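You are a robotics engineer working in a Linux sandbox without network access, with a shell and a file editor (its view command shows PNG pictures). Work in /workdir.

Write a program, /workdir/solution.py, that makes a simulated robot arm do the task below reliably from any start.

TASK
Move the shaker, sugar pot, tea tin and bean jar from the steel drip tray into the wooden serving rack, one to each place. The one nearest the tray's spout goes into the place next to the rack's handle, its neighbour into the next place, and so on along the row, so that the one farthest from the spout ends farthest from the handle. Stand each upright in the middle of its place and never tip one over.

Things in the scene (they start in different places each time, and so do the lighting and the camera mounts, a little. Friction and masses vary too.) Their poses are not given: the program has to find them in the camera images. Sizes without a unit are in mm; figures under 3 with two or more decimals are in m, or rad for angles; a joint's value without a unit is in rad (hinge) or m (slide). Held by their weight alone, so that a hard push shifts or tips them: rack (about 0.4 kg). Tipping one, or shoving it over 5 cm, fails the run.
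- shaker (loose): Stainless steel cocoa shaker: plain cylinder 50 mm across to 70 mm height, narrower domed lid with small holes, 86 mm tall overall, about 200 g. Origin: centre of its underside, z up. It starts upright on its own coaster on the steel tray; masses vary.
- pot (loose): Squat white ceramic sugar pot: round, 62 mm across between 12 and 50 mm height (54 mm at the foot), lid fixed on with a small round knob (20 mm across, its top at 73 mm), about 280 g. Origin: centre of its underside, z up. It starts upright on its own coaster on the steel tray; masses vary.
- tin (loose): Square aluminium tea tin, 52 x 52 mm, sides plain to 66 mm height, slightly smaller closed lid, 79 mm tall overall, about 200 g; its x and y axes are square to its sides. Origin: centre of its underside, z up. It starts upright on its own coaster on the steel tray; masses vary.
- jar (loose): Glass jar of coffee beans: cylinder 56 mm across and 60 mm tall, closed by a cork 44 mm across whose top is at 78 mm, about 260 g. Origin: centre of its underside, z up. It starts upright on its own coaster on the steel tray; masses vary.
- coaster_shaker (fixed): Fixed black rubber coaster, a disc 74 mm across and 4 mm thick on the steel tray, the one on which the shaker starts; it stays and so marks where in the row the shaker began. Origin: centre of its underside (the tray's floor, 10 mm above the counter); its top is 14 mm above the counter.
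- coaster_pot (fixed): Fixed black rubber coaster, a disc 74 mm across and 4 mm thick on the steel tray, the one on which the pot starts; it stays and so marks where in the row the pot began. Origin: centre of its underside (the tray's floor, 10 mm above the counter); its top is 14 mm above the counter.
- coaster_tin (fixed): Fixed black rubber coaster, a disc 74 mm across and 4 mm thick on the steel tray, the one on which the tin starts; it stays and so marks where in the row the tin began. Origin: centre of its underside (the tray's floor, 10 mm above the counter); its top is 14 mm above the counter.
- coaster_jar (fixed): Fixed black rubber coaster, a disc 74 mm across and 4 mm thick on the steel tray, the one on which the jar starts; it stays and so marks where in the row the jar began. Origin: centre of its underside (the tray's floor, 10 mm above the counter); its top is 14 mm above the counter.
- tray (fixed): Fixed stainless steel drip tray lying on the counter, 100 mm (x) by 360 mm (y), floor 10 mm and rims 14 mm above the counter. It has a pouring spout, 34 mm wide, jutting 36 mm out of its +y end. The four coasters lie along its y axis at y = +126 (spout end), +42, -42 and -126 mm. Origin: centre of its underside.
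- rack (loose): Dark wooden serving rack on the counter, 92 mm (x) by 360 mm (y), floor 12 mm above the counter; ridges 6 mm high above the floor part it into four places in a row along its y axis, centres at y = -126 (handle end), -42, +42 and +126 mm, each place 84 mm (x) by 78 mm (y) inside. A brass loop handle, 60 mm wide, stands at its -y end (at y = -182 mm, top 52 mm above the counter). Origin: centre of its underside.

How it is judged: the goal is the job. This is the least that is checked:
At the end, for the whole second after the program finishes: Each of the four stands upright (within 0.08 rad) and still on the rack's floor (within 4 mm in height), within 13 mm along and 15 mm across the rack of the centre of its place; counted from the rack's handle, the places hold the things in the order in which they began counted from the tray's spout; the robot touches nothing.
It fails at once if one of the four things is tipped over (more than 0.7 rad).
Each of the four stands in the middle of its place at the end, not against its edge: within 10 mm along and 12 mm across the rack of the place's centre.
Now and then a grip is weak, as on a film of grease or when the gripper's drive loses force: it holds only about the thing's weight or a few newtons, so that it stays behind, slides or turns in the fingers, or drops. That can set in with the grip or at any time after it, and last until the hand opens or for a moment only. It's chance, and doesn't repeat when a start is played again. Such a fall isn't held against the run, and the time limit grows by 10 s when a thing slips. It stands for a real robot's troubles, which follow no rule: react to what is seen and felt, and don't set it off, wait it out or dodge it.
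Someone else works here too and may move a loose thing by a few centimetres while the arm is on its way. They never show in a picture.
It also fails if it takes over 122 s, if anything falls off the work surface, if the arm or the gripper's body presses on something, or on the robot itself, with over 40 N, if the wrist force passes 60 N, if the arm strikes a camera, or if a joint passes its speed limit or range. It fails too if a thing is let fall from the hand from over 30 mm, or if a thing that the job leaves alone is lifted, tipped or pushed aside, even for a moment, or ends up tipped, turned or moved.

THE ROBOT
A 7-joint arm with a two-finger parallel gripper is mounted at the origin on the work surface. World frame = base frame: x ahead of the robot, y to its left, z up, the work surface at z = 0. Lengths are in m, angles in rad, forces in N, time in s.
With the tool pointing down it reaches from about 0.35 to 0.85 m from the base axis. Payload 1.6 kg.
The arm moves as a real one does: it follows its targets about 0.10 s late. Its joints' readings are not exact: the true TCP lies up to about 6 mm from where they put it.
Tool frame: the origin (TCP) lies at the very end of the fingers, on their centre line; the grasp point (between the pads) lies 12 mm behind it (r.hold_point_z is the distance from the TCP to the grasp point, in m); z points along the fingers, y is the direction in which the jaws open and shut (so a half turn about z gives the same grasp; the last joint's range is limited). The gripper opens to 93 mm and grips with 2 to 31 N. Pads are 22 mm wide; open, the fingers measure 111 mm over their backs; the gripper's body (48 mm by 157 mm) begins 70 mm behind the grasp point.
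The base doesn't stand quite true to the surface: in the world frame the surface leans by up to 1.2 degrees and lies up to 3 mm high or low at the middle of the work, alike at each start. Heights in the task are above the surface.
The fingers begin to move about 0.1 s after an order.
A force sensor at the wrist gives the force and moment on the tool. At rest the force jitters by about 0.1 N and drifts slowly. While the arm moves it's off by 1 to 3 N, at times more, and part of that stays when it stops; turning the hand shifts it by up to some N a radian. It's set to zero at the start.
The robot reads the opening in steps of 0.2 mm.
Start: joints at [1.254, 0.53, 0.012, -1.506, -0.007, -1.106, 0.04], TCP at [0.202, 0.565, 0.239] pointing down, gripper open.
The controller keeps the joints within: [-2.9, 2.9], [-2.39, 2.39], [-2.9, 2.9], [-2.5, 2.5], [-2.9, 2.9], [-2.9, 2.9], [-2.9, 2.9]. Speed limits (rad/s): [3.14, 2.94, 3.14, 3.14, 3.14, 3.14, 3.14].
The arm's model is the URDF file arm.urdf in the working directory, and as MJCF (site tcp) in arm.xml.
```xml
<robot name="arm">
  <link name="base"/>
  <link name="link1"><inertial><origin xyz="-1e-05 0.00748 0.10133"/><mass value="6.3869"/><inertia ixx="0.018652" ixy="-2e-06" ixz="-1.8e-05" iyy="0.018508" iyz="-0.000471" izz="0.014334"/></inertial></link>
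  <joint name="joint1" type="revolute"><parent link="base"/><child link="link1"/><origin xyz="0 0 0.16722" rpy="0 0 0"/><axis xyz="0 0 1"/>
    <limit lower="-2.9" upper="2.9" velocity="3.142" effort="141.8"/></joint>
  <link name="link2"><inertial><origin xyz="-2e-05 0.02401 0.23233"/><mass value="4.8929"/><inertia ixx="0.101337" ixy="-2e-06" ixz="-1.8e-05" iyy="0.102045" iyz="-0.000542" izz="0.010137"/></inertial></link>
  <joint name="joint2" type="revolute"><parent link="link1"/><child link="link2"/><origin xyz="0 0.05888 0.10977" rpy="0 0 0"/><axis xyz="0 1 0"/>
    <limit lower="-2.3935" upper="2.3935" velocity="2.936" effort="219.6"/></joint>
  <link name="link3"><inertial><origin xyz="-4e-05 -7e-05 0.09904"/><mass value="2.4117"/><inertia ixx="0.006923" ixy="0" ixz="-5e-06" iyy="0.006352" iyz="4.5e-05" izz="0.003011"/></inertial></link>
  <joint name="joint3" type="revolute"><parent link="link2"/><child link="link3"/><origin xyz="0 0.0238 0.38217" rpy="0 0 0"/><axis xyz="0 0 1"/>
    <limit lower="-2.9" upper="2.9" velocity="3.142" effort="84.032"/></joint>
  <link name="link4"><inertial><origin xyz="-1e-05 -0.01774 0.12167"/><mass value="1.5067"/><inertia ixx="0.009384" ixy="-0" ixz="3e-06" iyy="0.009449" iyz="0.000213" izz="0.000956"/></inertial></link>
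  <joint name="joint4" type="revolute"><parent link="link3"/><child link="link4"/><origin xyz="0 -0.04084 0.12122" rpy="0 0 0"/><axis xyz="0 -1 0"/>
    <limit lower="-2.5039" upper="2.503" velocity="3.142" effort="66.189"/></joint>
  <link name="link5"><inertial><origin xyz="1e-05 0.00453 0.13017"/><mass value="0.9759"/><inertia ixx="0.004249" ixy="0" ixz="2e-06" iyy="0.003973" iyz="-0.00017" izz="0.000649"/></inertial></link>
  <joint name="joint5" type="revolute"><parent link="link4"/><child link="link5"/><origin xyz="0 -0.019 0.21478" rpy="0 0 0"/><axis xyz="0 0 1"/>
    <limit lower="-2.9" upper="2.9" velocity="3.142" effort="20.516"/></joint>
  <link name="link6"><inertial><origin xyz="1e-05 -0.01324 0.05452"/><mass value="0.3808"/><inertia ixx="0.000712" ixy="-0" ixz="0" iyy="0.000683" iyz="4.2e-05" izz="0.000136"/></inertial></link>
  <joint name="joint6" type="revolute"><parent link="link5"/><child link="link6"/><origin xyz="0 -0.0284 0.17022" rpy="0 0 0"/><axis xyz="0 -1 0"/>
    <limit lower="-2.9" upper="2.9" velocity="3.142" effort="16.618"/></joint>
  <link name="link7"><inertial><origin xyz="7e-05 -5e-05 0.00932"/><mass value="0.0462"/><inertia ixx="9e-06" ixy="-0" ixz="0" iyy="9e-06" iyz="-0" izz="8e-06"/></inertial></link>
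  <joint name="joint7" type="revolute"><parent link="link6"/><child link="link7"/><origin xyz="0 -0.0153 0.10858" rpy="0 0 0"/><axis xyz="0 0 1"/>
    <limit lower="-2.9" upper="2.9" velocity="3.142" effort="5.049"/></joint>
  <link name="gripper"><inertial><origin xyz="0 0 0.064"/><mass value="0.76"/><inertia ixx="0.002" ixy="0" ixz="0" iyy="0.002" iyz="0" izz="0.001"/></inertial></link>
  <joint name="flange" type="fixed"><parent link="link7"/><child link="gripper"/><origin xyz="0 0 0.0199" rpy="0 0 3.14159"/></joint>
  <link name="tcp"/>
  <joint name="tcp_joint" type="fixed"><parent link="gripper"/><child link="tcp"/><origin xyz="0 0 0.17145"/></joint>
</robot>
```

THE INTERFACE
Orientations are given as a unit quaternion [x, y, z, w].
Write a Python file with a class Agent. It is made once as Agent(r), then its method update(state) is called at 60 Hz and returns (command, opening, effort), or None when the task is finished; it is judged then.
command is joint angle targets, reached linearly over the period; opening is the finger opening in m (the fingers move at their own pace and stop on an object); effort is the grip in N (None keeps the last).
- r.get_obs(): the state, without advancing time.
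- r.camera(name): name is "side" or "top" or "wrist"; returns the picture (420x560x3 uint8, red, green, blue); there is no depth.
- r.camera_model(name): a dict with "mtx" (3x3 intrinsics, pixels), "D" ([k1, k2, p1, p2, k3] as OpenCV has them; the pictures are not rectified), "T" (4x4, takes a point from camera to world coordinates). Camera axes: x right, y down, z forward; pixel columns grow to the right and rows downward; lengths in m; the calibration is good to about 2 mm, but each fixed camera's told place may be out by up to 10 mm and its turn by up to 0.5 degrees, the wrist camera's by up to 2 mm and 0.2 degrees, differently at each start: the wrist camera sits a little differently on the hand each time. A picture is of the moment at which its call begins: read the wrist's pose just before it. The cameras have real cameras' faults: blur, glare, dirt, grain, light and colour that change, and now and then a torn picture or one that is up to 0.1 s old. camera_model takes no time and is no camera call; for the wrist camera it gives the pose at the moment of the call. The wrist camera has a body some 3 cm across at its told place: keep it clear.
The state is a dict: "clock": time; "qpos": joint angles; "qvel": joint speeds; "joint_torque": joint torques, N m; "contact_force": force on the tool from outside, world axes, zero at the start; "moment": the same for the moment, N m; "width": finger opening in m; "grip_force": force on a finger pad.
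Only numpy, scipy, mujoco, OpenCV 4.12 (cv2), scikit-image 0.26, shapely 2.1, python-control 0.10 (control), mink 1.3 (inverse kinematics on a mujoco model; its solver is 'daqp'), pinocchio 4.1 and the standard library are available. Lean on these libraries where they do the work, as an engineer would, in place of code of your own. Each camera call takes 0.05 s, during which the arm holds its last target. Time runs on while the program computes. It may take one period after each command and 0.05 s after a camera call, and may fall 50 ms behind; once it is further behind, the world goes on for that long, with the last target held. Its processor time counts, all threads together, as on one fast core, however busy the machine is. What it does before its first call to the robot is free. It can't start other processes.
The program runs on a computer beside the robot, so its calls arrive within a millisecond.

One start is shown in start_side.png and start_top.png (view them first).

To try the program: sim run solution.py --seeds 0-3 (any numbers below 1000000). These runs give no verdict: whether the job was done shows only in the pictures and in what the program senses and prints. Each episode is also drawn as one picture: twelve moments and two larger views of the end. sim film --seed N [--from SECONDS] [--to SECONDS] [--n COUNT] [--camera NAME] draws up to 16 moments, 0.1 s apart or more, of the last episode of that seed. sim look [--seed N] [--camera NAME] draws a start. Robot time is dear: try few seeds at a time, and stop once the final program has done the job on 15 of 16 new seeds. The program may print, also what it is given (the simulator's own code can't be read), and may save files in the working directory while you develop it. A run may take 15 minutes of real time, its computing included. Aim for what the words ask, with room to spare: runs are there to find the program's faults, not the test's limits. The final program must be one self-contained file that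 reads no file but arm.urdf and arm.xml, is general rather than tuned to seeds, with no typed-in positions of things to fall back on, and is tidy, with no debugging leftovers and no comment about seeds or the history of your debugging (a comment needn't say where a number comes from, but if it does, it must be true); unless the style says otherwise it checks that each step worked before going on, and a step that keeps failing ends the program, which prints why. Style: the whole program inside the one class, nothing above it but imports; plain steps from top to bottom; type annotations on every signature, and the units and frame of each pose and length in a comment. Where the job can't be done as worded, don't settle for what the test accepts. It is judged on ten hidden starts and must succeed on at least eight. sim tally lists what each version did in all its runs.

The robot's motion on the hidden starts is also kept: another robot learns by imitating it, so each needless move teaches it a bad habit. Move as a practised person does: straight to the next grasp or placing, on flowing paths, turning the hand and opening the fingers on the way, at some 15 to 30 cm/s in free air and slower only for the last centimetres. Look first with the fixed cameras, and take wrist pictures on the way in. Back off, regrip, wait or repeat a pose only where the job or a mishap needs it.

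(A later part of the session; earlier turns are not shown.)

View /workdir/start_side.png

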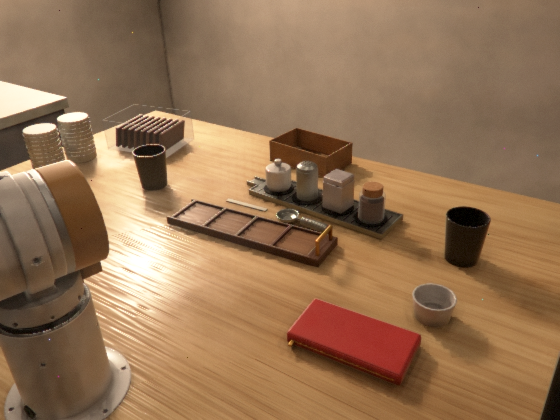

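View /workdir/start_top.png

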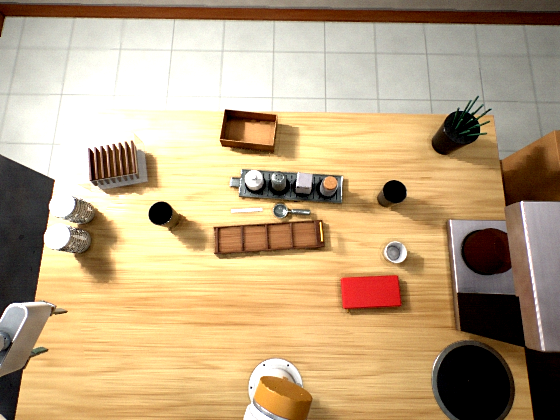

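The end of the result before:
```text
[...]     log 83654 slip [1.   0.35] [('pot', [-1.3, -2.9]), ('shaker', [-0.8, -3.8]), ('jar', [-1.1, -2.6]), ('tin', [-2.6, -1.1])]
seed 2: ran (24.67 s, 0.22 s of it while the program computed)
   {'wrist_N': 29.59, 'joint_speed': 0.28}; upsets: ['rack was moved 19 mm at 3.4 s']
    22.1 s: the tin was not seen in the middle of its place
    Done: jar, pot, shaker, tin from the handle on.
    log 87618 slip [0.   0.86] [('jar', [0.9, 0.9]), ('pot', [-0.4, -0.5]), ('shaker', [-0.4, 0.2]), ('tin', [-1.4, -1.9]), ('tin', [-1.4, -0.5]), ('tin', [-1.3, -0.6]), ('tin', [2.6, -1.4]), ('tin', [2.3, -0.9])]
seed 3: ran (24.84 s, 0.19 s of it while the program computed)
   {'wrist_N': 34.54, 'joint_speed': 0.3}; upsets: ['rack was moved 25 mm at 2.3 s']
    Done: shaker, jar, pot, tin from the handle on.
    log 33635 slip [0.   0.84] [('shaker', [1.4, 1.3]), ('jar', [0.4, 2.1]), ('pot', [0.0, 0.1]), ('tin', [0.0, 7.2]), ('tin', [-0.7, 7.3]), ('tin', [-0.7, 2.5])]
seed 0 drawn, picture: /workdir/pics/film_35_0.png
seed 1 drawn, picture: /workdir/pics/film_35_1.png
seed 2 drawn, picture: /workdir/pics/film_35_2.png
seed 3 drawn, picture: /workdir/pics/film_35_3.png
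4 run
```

```bash
cd /workdir; cat > dev/sum.py <<'E'
import sys,pickle,numpy as np
np.set_printoptions(precision=1,suppress=True,linewidth=200)
for k in sys.argv[1:]:
    D=pickle.load(open(f'data/r_{k}.pkl','rb'));L=D['L'];print('==',k)
    t=np.array([l[0]['clock'] for l in L]);H=np.array([l[1] for l in L]);F=np.array([l[0]['contact_force']-l[4] for l in L]);ph=[l[3].split('/')[0] for l in L]
    for i in range(1,len(L)-1):
        if ph[i]!=ph[i-1] and ph[i-1] in('grip','set_down'):
            j=max(k for k in range(i) if ph[k]!=ph[i-1]);w=F[i-5:i+20]
            print(f'{ph[i-1]:9} t {t[i]:.2f} dur {t[i]-t[j]:.2f} hand',H[i,:3]*1000,'vz',round((H[i-1,2]-H[i-4,2])/(t[i-1]-t[i-4])*1000),'peak',w[np.linalg.norm(w,axis=1).argmax()])
E
python dev/sum.py 54370 83654 87618 33635; python dev/show.py 83654 16 27 | cut -c1-180 | head -30; cp /tmp/m1.png /tmp/m2.png;  python dev/show.py 83654 >/dev/null; cp /tmp/m.png /tmp/m0.png; python dev/show.py 87618 20 30 | cut -c1-180
```

View /tmp/m0.png

View /tmp/m2.png

View /tmp/m1.png

```text
== 54370
grip      t 3.77 dur 0.35 hand [494.6  98.5  57.5] vz 9 peak [-0.1  0.3 -3. ]
set_down  t 5.93 dur 0.67 hand [672.5 -83.1  54.6] vz -37 peak [-4.4  1.5 18.7]
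grip      t 8.42 dur 0.33 hand [477.6   7.8  56.8] vz 13 peak [ 3.9 -0.5 -6.5]
set_down  t 10.20 dur 0.62 hand [666.2   1.   56.2] vz -33 peak [-2.4 -0.5 15.3]
grip      t 12.60 dur 0.30 hand [465.  -71.2  48.1] vz 4 peak [ 5.1 -0.5 -0.9]
set_down  t 14.83 dur 0.78 hand [659.5  84.7  43.1] vz -24 peak [-3.8  2.4 14.6]
grip      t 17.75 dur 0.32 hand [ 454.6 -155.3   55.3] vz 9 peak [-0.5  0.2 -3.8]
set_down  t 20.78 dur 0.88 hand [655.5 168.8  49.2] vz -16 peak [-4.4  0.5 16.3]
== 83654
grip      t 3.74 dur 0.30 hand [639.2 108.2  41. ] vz 9 peak [-0.6  0.1 -4. ]
set_down  t 5.88 dur 0.60 hand [461.5 -77.5  41.5] vz -73 peak [-6.6  3.1 52.3]
grip      t 8.26 dur 0.35 hand [650.   27.2  55.6] vz 12 peak [4.  1.2 2.6]
set_down  t 10.04 dur 0.60 hand [464.    7.2  54.7] vz -102 peak [-5.4  3.2 49.5]
grip      t 12.36 dur 0.32 hand [659.7 -56.2  51.2] vz 15 peak [6.3 0.1 0.3]
set_down  t 14.41 dur 0.58 hand [466.2  91.1  49. ] vz -96 peak [-7.1  3.1 52.7]
grip      t 17.27 dur 0.33 hand [ 671.1 -128.1   56.7] vz 8 peak [-0.4  0.3 -3.3]
set_down  t 26.34 dur 0.62 hand [469.9 174.7  54.1] vz -78 peak [-9.   0.4 51.3]
== 87618
grip      t 3.99 dur 0.32 hand [654.3  70.9  46.1] vz 8 peak [-0.   0.4 -3.4]
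set_down  t 6.09 dur 0.77 hand [500.  -85.3  46.3] vz -20 peak [-2.6  1.3 15.3]
grip      t 8.36 dur 0.30 hand [660.8 -20.6  39. ] vz 8 peak [ 0.6  0.1 -4.3]
set_down  t 10.18 dur 0.73 hand [489.3  -4.3  38.3] vz -20 peak [-2.   0.1 11.3]
grip      t 12.88 dur 0.35 hand [ 660.7 -100.6   51.4] vz 5 peak [-0.  -0.3 -2.9]
set_down  t 15.22 dur 0.77 hand [478.6  79.8  49.8] vz -13 peak [-3.   0.6  8.9]
grip      t 18.02 dur 0.33 hand [ 668.7 -188.4   49.3] vz 8 peak [ 0.4 -0.3 -3.4]
set_down  t 21.32 dur 0.93 hand [469.9 163.3  46.7] vz -18 peak [-8.   3.  41.4]
== 33635
grip      t 4.33 dur 0.35 hand [651.2 114.8  49.3] vz 6 peak [-0.8  0.3 -2.9]
set_down  t 7.34 dur 1.05 hand [ 434.5 -139.1   50.5] vz -24 peak [-5.8  3.9 47.6]
grip      t 9.91 dur 0.32 hand [653.7  28.6  45.9] vz 9 peak [ 9.1 -0.2 -0.8]
set_down  t 12.26 dur 1.00 hand [443.2 -57.4  46.4] vz -23 peak [1.1 0.3 4.8]
grip      t 14.66 dur 0.30 hand [652.7 -56.   38.9] vz 8 peak [ 8.5  0.1 -2.3]
set_down  t 17.04 dur 1.07 hand [451.9  26.8  38. ] vz -26 peak [-5.4  3.7 46. ]
grip      t 19.64 dur 0.33 hand [ 653.4 -137.1   49.2] vz 5 peak [-1.3  0.  -2.7]
set_down  t 22.59 dur 1.12 hand [461.2 109.6  47.3] vz -25 peak [-5.8  3.9 39.6]
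48 16.02 reach      wrist tray   0.79 [650.8  -7.7   5.7 124.8] d [-3.1  8.6  1.7  0. ] trav [ 20.  -23.4   0.2] 
48 16.02 reach      wrist tin    0.79 [ 669.4 -127.3   18.   144. ] d [-0.3 14.  -0.  19.2] trav [ 20.  -23.4   0.2] ('hand', array([  -45.2,   -43.7,  -116.5, -1520.2]))
49 16.09 reach      wrist tray   0.77 [651.1  -7.7   6.7 124.8] d [-2.9  8.6  2.7  0. ] trav [ 22.1 -24.8   0.6] 
49 16.09 reach      wrist tin    0.84 [ 669.7 -128.3   18.8  155. ] d [-0.  13.   0.8 30.2] trav [ 22.1 -24.8   0.6] ('hand', array([  -30.9,   -32.2,  -116. , -1517.6]))
50 16.16 reach      wrist tray   0.88 [653.2 -23.6   6.4 124.8] d [-0.8 -7.4  2.4  0. ] trav [ 15.1 -16.9  -0.2] 
50 16.16 reach      wrist tin    0.82 [ 671.  -128.7   20.1  129.8] d [  1.3  -0.4   0.8 -25.2] trav [ 15.1 -16.9  -0.2] ('hand', array([  -17.2,   -23. ,  -114.4, -1549.7]))
51 16.39 reach      wrist tray   0.93 [652.7 -16.3   7.3 124.8] d [-1.3 -0.   2.1  0. ] trav [ 6.5 -3.5 -2.4] 
51 16.39 reach      wrist tin    0.82 [ 671.4 -130.1   22.   153.8] d [ 0.9 -1.4  1.7 16.4] trav [ 6.5 -3.5 -2.4] ('hand', array([    5.5,    -3.2,  -109.1, -1550.9]))
52 16.62 reach      wrist tin    0.80 [ 670.3 -127.6   19.3  146.9] d [-0.9  2.  -1.  -1.9] trav [  0.6   2.4 -13.7] ('hand', array([    0.2,     0.2,   -92.5, -1575.1]))
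53 16.86 reach      wrist tin    0.82 [ 671.6 -127.    23.3  164.4] d [ 1.1  1.2  3.  16.9] trav [  0.6  -0.4 -17. ] ('hand', array([    0.7,    -1.5,   -52.3, -1556. ]))
60 18.76 carry      wrist rack   0.69 [463.3  49.4  -1.3 -23.8] d [-2.7  1.2  4.  -1.1] trav [-9.6 21.7  0. ] 
61 18.98 carry      wrist rack   0.86 [464.5  48.8   0.5 -25.6] d [-0.3  1.3  3.  -2.1] trav [-9.8 21.6  0. ] 
62 19.21 carry      wrist rack   0.91 [468.1  49.1   2.2 -11.2] d [ 3.5  0.6  2.6 13.7] trav [-12.4  20.6   0.3] 
64 19.86 carry      wrist rack   0.92 [467.4  48.5   1.3 -17.3] d [ 0.4 -0.4 -0.2 -1.9] trav [-2.   1.4  0.2] 
66 20.51 carry      wrist rack   0.91 [466.5  48.2   0.  -19.6] d [-0.8 -0.4 -1.3 -2.9] trav [-0.9  0.2 -0.1] 
68 21.16 carry      wrist rack   0.91 [466.9  48.8   1.  -23.3] d [ 0.2  0.4  0.6 -4.5] trav [-1.5  0.7 -0.1] 
70 21.82 carry      wrist rack   0.92 [467.6  48.7   2.2 -16.7] d [0.7 0.1 1.4 5.2] trav [-0.5 -0.2  0.7] 
72 22.48 carry      wrist rack   0.91 [468.   48.7   0.6 -12.9] d [ 0.6 -0.  -1.2  5.3] trav [-0.6  0.8  0.1] 
74 23.12 carry      wrist rack   0.85 [468.   48.6   2.6 -21.3] d [ 0.2 -0.1  1.7 -6.8] trav [-2.2  0.2 -0.2] 
76 23.79 carry      wrist rack   0.78 [469.   49.2   3.7 -18.3] d [1.1 0.6 1.5 1. ] trav [-0.5 -0.2  0.7] 
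78 24.44 carry      wrist rack   0.80 [467.7  50.3   3.2 -21.7] d [-1.   1.2 -0.  -3.1] trav [-0.6  0.7  0.2] 
80 25.11 carry      wrist rack   0.83 [468.4  49.4   2.  -16.2] d [ 0.4 -0.6 -1.2  4.6] trav [-2.3  0.2  0. ] 
82 25.76 set_down   wrist rack   0.87 [467.9  49.3   0.4 -15.8] d [-0.4 -0.3 -2.   1.7] trav [-1.3  0.1 -0.1] 
83 25.98 set_down   wrist rack   0.71 [469.2  49.4   1.  -13.8] d [1.2 0.  0.  2.5] trav [-16.1   8.3   1.5] 
84 26.21 set_down   wrist rack   0.54 [469.5  49.5   1.  -17.7] d [ 0.7  0.1  0.  -3.1] trav [-0.9  1.6 -9.6] 
85 26.94 let_go     wrist tin    0.86 [469.3 174.4  20.9  -7.6] d [-0.6 -1.   7.9  4.6] trav [ 1.4  0.6 29.4] ('hand', array([    0.5,    -0.7,   -79.3, -1563.6]))
85 26.94 let_go     wrist rack   0.62 [469.1  49.4   1.  -22.1] d [ 0.3  0.1 -0.  -7.6] trav [ 1.4  0.6 29.4] 
61 20.19 carry      wrist rack   0.91 [479.2  45.3   0.5 127.7] d [-5.6  7.4  3.8 -1.7] trav [-12.   20.6  -0.4] 
62 20.43 set_down   wrist rack   0.93 [487.   38.4  -0.9 146.9] d [ 2.9  0.9 -0.4 18.7] trav [-20.8  11.3  -0. ] 
63 20.66 set_down   wrist rack   0.83 [485.5  37.8  -2.1 126. ] d [ -0.7  -0.3  -1.3 -15.2] trav [-19.8   3.3   0.3] 
64 20.89 set_down   wrist rack   0.73 [486.7  37.8  -2.2 128.9] d [ 1.  -0.2 -0.5 -1.7] trav [  0.7   0.7 -10.6] 
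65 21.93 let_go     wrist tin    0.71 [469.  160.5   6.9 119.9] d [ -1.   -2.6  -3.  -11.4] trav [ 1.4  0.5 29.4] ('hand', array([   -2.2,     0.1,   -85.9, -1581.1]))
65 21.93 let_go     wrist rack   0.58 [485.3  37.5  -3.  120.5] d [-1.1 -0.4 -0.9 -8.9] trav [ 1.4  0.5 29.4] 
66 21.99 let_go     wrist tin    0.78 [468.7 162.    9.5 128.4] d [-1.2 -1.1 -0.4 -2.9] trav [ 1.9  0.7 31.5] ('hand', array([   -0.9,     1.2,  -101.2, -1572.5]))
66 21.99 let_go     wrist rack   0.56 [485.2  37.6  -3.3 120.2] d [-1.2 -0.2 -1.2 -9.2] trav [ 1.9  0.7 31.5] 
67 22.06 let_go     wrist tin    0.81 [468.9 161.8   9.7 117.9] d [ -1.1  -1.3  -0.2 -13.5] trav [ 2.1  0.8 17.6] ('hand', array([   -1.6,     2.9,  -114.3, -1583.2]))
67 22.06 let_go     wrist rack   0.45 [485.8  37.5  -2.9 125.4] d [-0.5 -0.3 -0.8 -4. ] trav [ 2.1  0.8 17.6] 
68 22.29 reach      wrist tin    0.80 [468.9 161.3   9.4 107. ] d [ -1.   -1.7  -0.5 -24.3] trav [-1.4 -0.5 -2.8] ('hand', array([   -1.6,     1.2,  -119.2, -1594.3]))
68 22.29 reach      wrist tin    0.79 [472.8 161.8   9.3 125.8] d [ 3.6 -0.1 -0.6 11.5] trav [-1.4 -0.5 -2.8] ('hand', array([   -1.7,    -2.7,  -119.3, -1575.6]))
68 22.29 reach      wrist rack   0.47 [486.5  37.9  -3.1 130.9] d [ 0.1  0.1 -1.1  1.5] trav [-1.4 -0.5 -2.8] 
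69 22.51 reach      wrist tin    0.83 [472.5 162.3  10.1 133. ] d [ 3.3  0.5  0.2 18.7] trav [ 0.5  0.2 -0.3] ('hand', array([   -1.1,    -2.4,  -116.8, -1568.8]))
69 22.51 reach      wrist tin    0.83 [472.5 162.3  10.1 133.7] d [1.  0.1 0.2 6.3] trav [ 0.5  0.2 -0.3] ('hand', array([   -1.1,    -2.4,  -116.8, -1568.2]))
69 22.51 reach      wrist rack   0.62 [486.2  38.   -3.9 128. ] d [-0.2  0.2 -1.8 -1.4] trav [ 0.5  0.2 -0.3]
```

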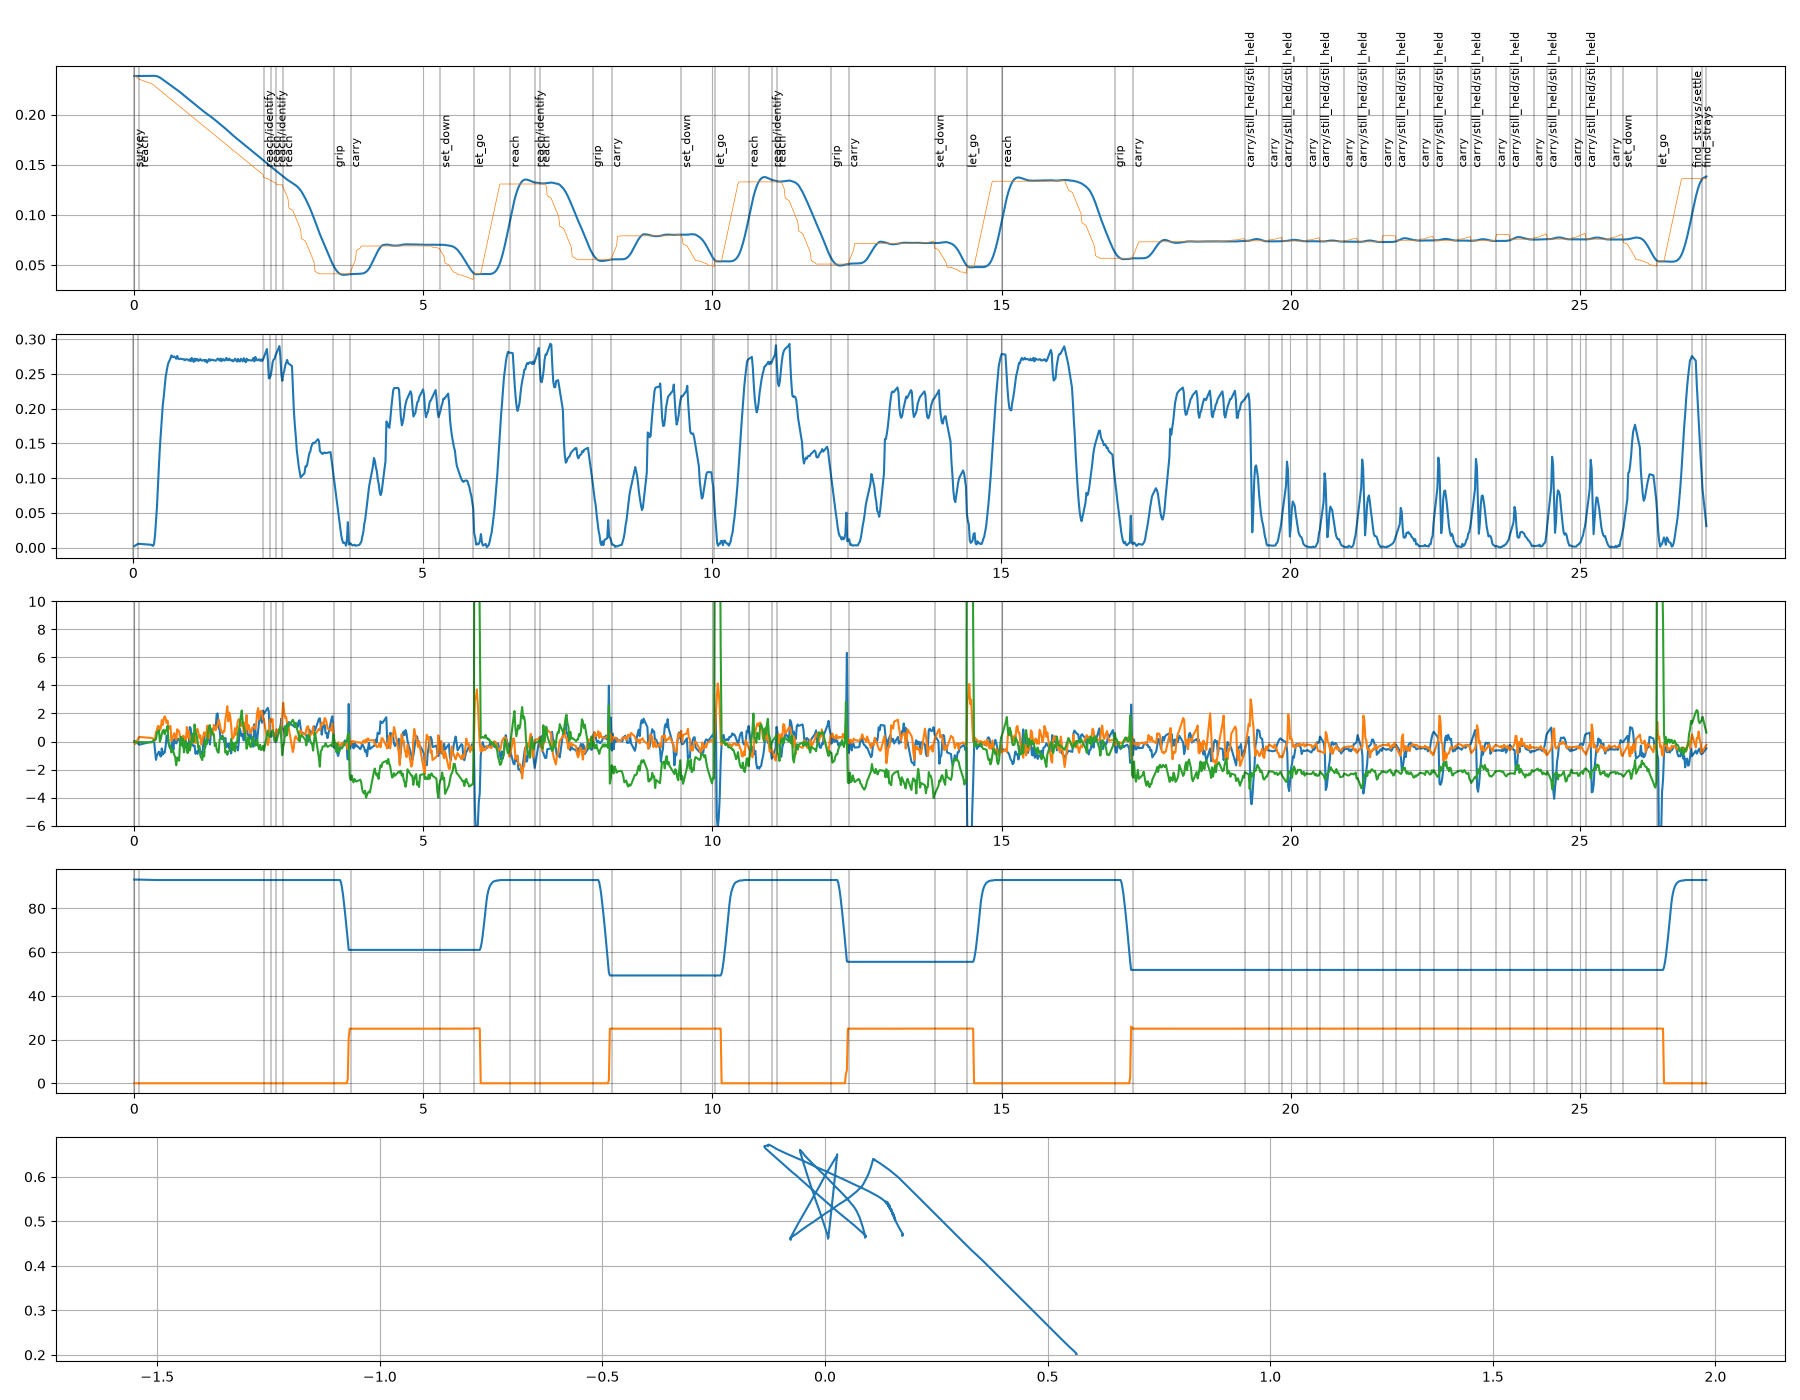

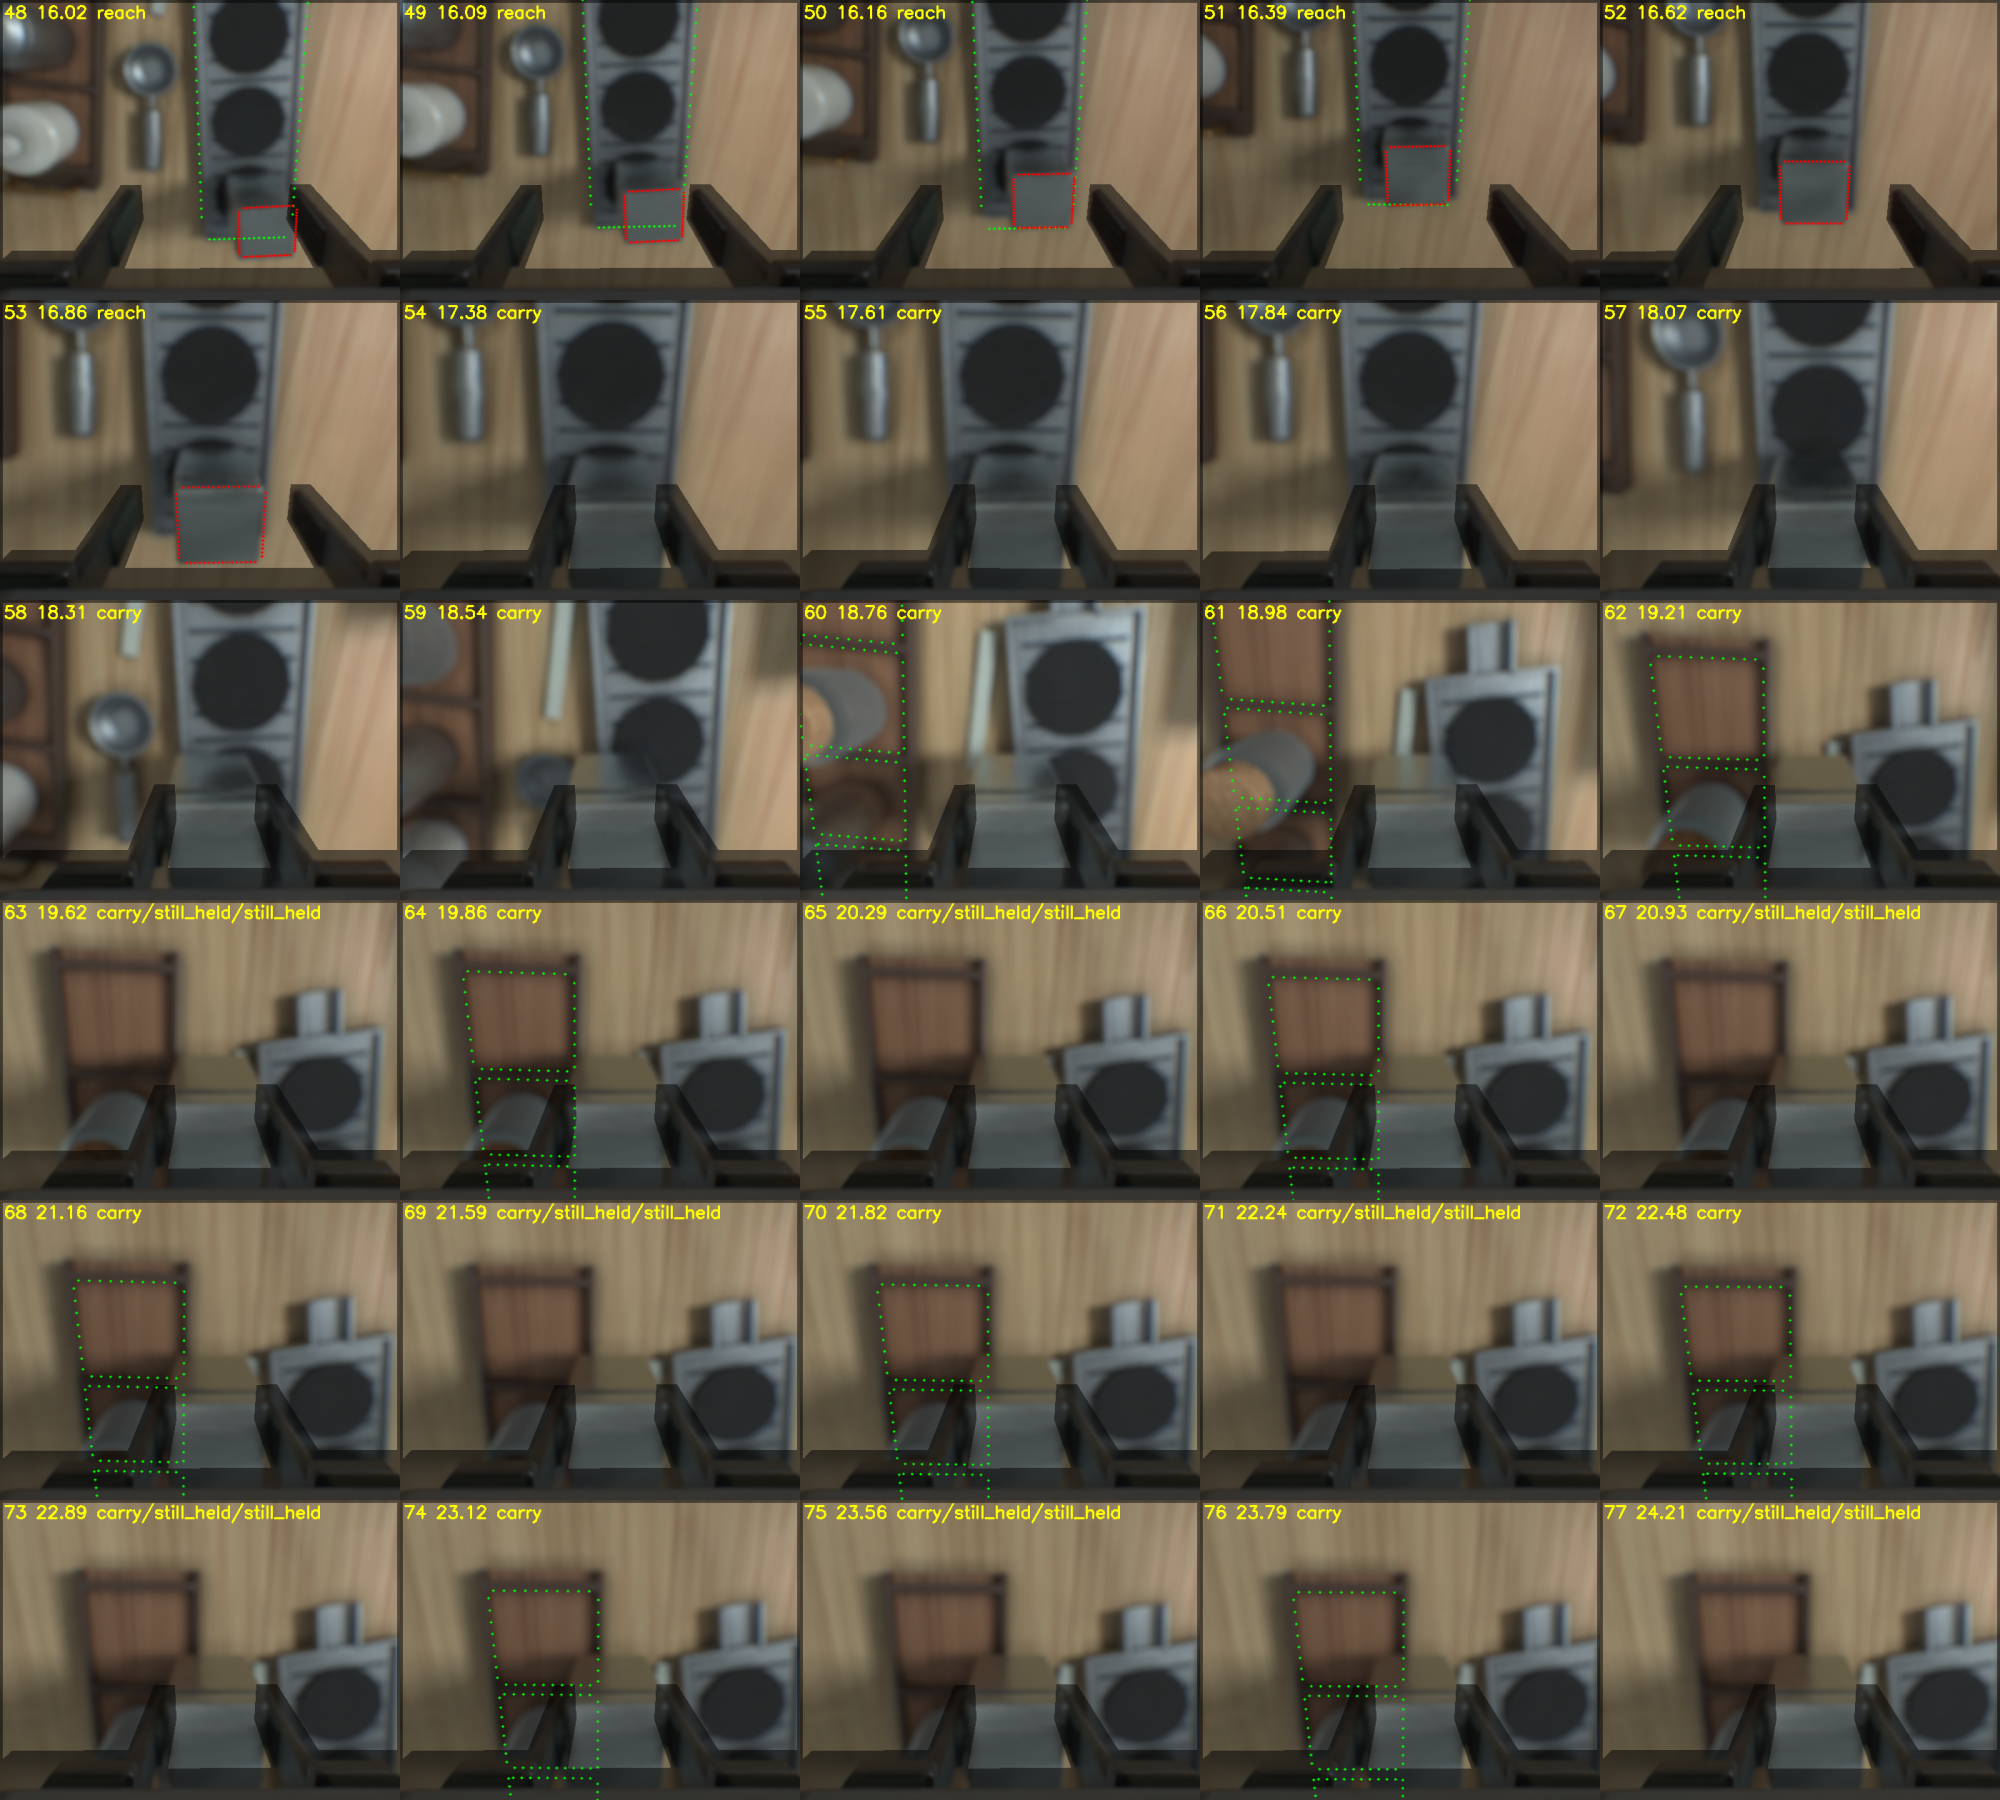

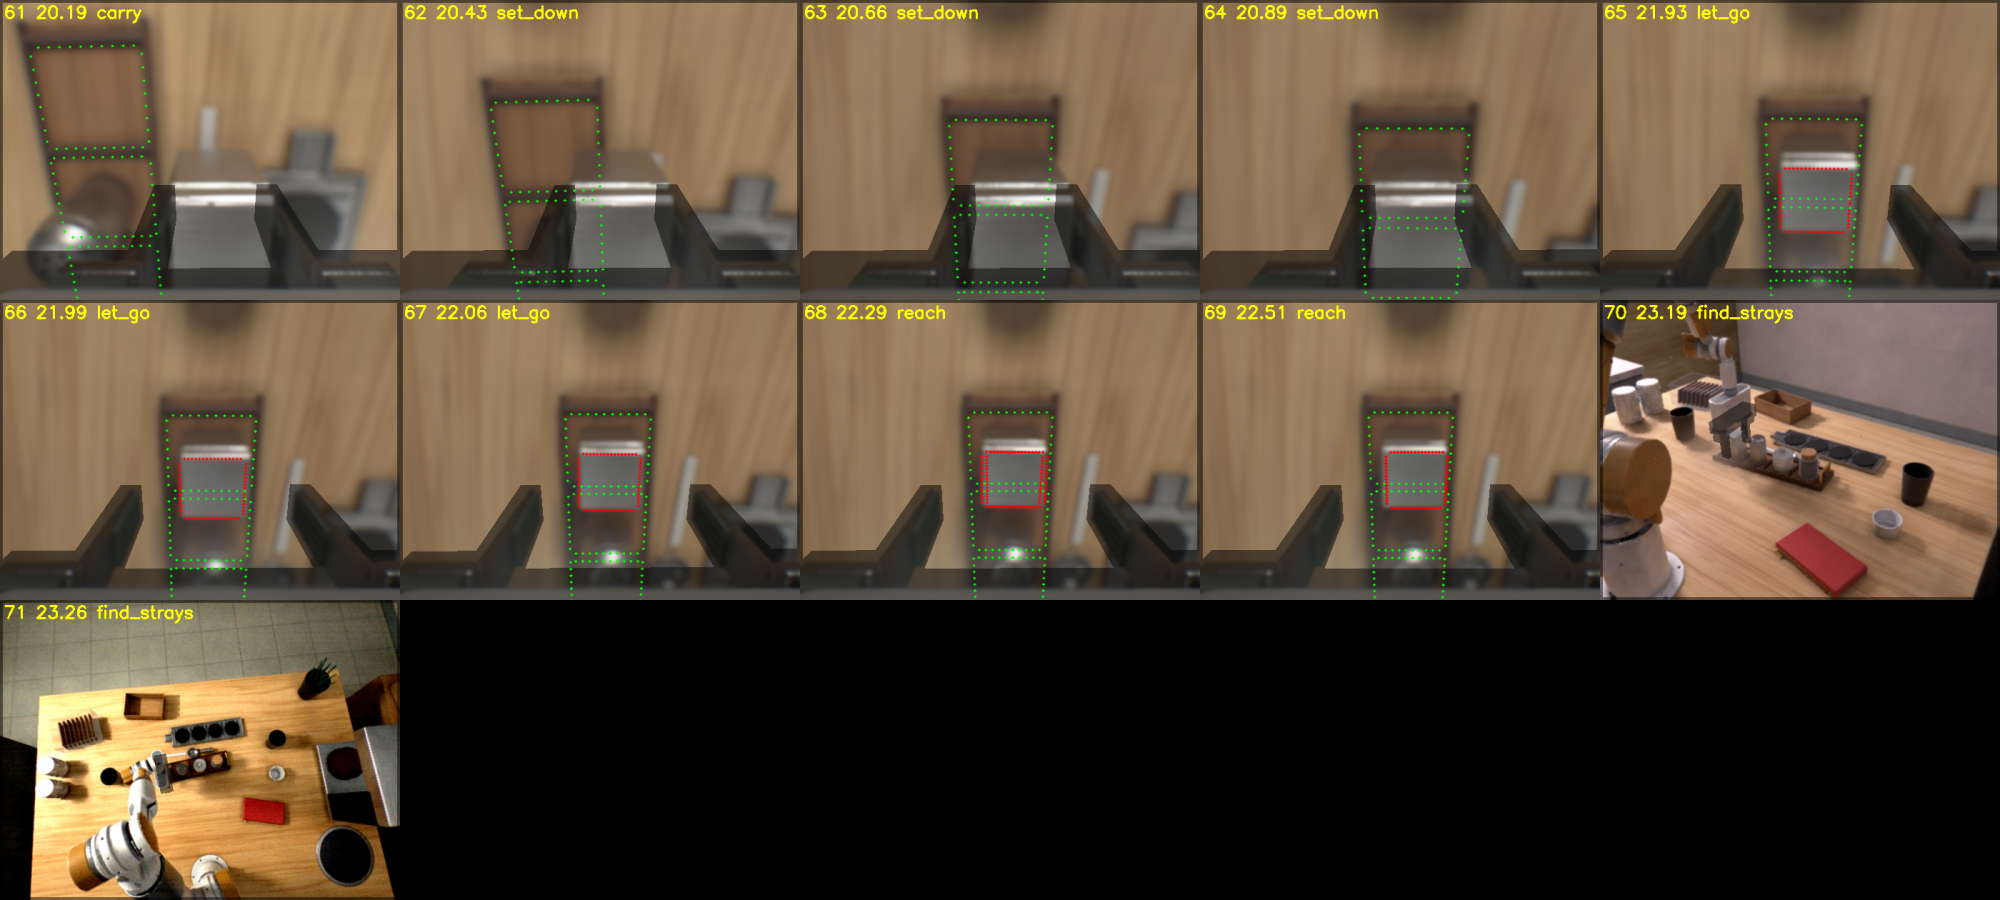

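```bash
cd /workdir; cat > /tmp/a.py <<'E'
import pickle,numpy as np
for k,t0 in((33635,7.34),(33635,12.26),(87618,6.09)):
    L=pickle.load(open(f'data/r_{k}.pkl','rb'))['L'];print()
    for l in L:
        if t0-.12<l[0]['clock']<t0+.25:print(f"{l[0]['clock']:.3f} z {l[1][2]*1000:.2f} lead {l[2][2]*1000:.2f} Fz {l[0]['contact_force'][2]-l[4][2]:.1f} w {l[0]['width']*1000:.1f} {l[3]}")
E
python /tmp/a.py
```

```text

7.225 z 52.89 lead 45.68 Fz -2.0 w 49.5 set_down
7.242 z 52.57 lead 45.32 Fz -2.1 w 49.5 set_down
7.258 z 52.23 lead 44.95 Fz -2.1 w 49.5 set_down
7.275 z 51.87 lead 44.58 Fz -2.1 w 49.5 set_down
7.292 z 51.48 lead 44.22 Fz -2.1 w 49.5 set_down
7.308 z 51.07 lead 43.85 Fz -2.2 w 49.5 set_down
7.325 z 50.67 lead 43.48 Fz 0.1 w 49.5 set_down
7.342 z 50.46 lead 50.46 Fz 27.0 w 49.5 let_go
7.358 z 50.33 lead 50.46 Fz 43.5 w 49.5 let_go
7.375 z 50.33 lead 50.46 Fz 47.6 w 49.5 let_go
7.392 z 50.38 lead 50.46 Fz 39.6 w 49.5 let_go
7.408 z 50.43 lead 50.46 Fz 26.3 w 49.5 let_go
7.425 z 50.50 lead 50.46 Fz 13.7 w 49.5 let_go
7.442 z 50.58 lead 50.46 Fz 3.7 w 49.5 let_go
7.458 z 50.63 lead 50.46 Fz -0.1 w 50.7 let_go
7.475 z 50.65 lead 54.96 Fz 0.3 w 52.8 let_go
7.492 z 50.66 lead 59.46 Fz 0.0 w 56.0 let_go
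7.508 z 50.64 lead 63.96 Fz -0.2 w 59.7 let_go
7.525 z 50.66 lead 68.46 Fz 0.1 w 63.8 let_go
7.542 z 50.67 lead 72.96 Fz 0.1 w 68.1 let_go
7.558 z 50.66 lead 77.46 Fz 0.0 w 72.5 let_go
7.575 z 50.66 lead 81.96 Fz 0.1 w 77.2 let_go

12.142 z 48.86 lead 41.67 Fz -3.1 w 55.6 set_down
12.158 z 48.56 lead 41.30 Fz -3.3 w 55.6 set_down
12.175 z 48.24 lead 40.93 Fz -3.0 w 55.6 set_down
12.192 z 47.89 lead 40.57 Fz -3.0 w 55.6 set_down
12.208 z 47.52 lead 40.20 Fz -2.9 w 55.6 set_down
12.225 z 47.14 lead 39.83 Fz -3.0 w 55.6 set_down
12.242 z 46.73 lead 39.47 Fz -3.0 w 55.6 set_down
12.258 z 46.39 lead 46.39 Fz 4.2 w 55.6 let_go
12.275 z 46.03 lead 46.39 Fz 4.8 w 55.6 let_go
12.292 z 45.69 lead 46.39 Fz 4.2 w 55.6 let_go
12.308 z 45.40 lead 46.39 Fz 4.2 w 55.6 let_go
12.325 z 45.24 lead 46.39 Fz 3.8 w 55.6 let_go
12.342 z 45.21 lead 46.39 Fz 2.4 w 55.6 let_go
12.358 z 45.26 lead 46.39 Fz -1.6 w 55.6 let_go
12.375 z 45.31 lead 46.39 Fz -0.3 w 56.7 let_go
12.392 z 45.41 lead 50.89 Fz -0.2 w 59.1 let_go
12.408 z 45.50 lead 55.39 Fz -0.3 w 62.0 let_go
12.425 z 45.62 lead 59.89 Fz -0.3 w 65.7 let_go
12.442 z 45.71 lead 64.39 Fz -0.3 w 69.8 let_go
12.458 z 45.83 lead 68.89 Fz -0.5 w 74.1 let_go
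12.475 z 45.91 lead 73.39 Fz -0.3 w 78.6 let_go
12.492 z 45.98 lead 77.89 Fz -0.4 w 82.9 let_go
12.508 z 46.10 lead 82.39 Fz -0.4 w 85.8 let_go

5.975 z 49.30 lead 43.06 Fz -2.9 w 55.6 set_down
5.992 z 48.52 lead 42.70 Fz -2.9 w 55.6 set_down
6.008 z 47.91 lead 42.33 Fz -2.8 w 55.6 set_down
6.025 z 47.39 lead 41.96 Fz -2.4 w 55.6 set_down
6.042 z 46.99 lead 41.60 Fz -2.5 w 55.6 set_down
6.058 z 46.67 lead 41.23 Fz -2.2 w 55.6 set_down
6.075 z 46.41 lead 40.87 Fz -2.1 w 55.6 set_down
6.092 z 46.25 lead 46.25 Fz 6.4 w 55.6 let_go
6.108 z 46.22 lead 46.25 Fz 11.5 w 55.6 let_go
6.125 z 46.21 lead 46.25 Fz 15.3 w 55.6 let_go
6.142 z 46.20 lead 46.25 Fz 13.5 w 55.6 let_go
6.158 z 46.25 lead 46.25 Fz 9.6 w 55.6 let_go
6.175 z 46.24 lead 46.25 Fz 4.8 w 55.6 let_go
6.192 z 46.28 lead 46.25 Fz 2.3 w 55.6 let_go
6.208 z 46.30 lead 46.25 Fz -0.2 w 56.7 let_go
6.225 z 46.31 lead 50.75 Fz -0.1 w 59.1 let_go
6.242 z 46.32 lead 55.25 Fz -0.0 w 62.0 let_go
6.258 z 46.31 lead 59.75 Fz -0.0 w 65.7 let_go
6.275 z 46.33 lead 64.25 Fz -0.1 w 69.8 let_go
6.292 z 46.31 lead 68.75 Fz -0.0 w 74.1 let_go
6.308 z 46.32 lead 73.25 Fz -0.2 w 78.6 let_go
6.325 z 46.32 lead 77.75 Fz -0.2 w 82.9 let_go
```

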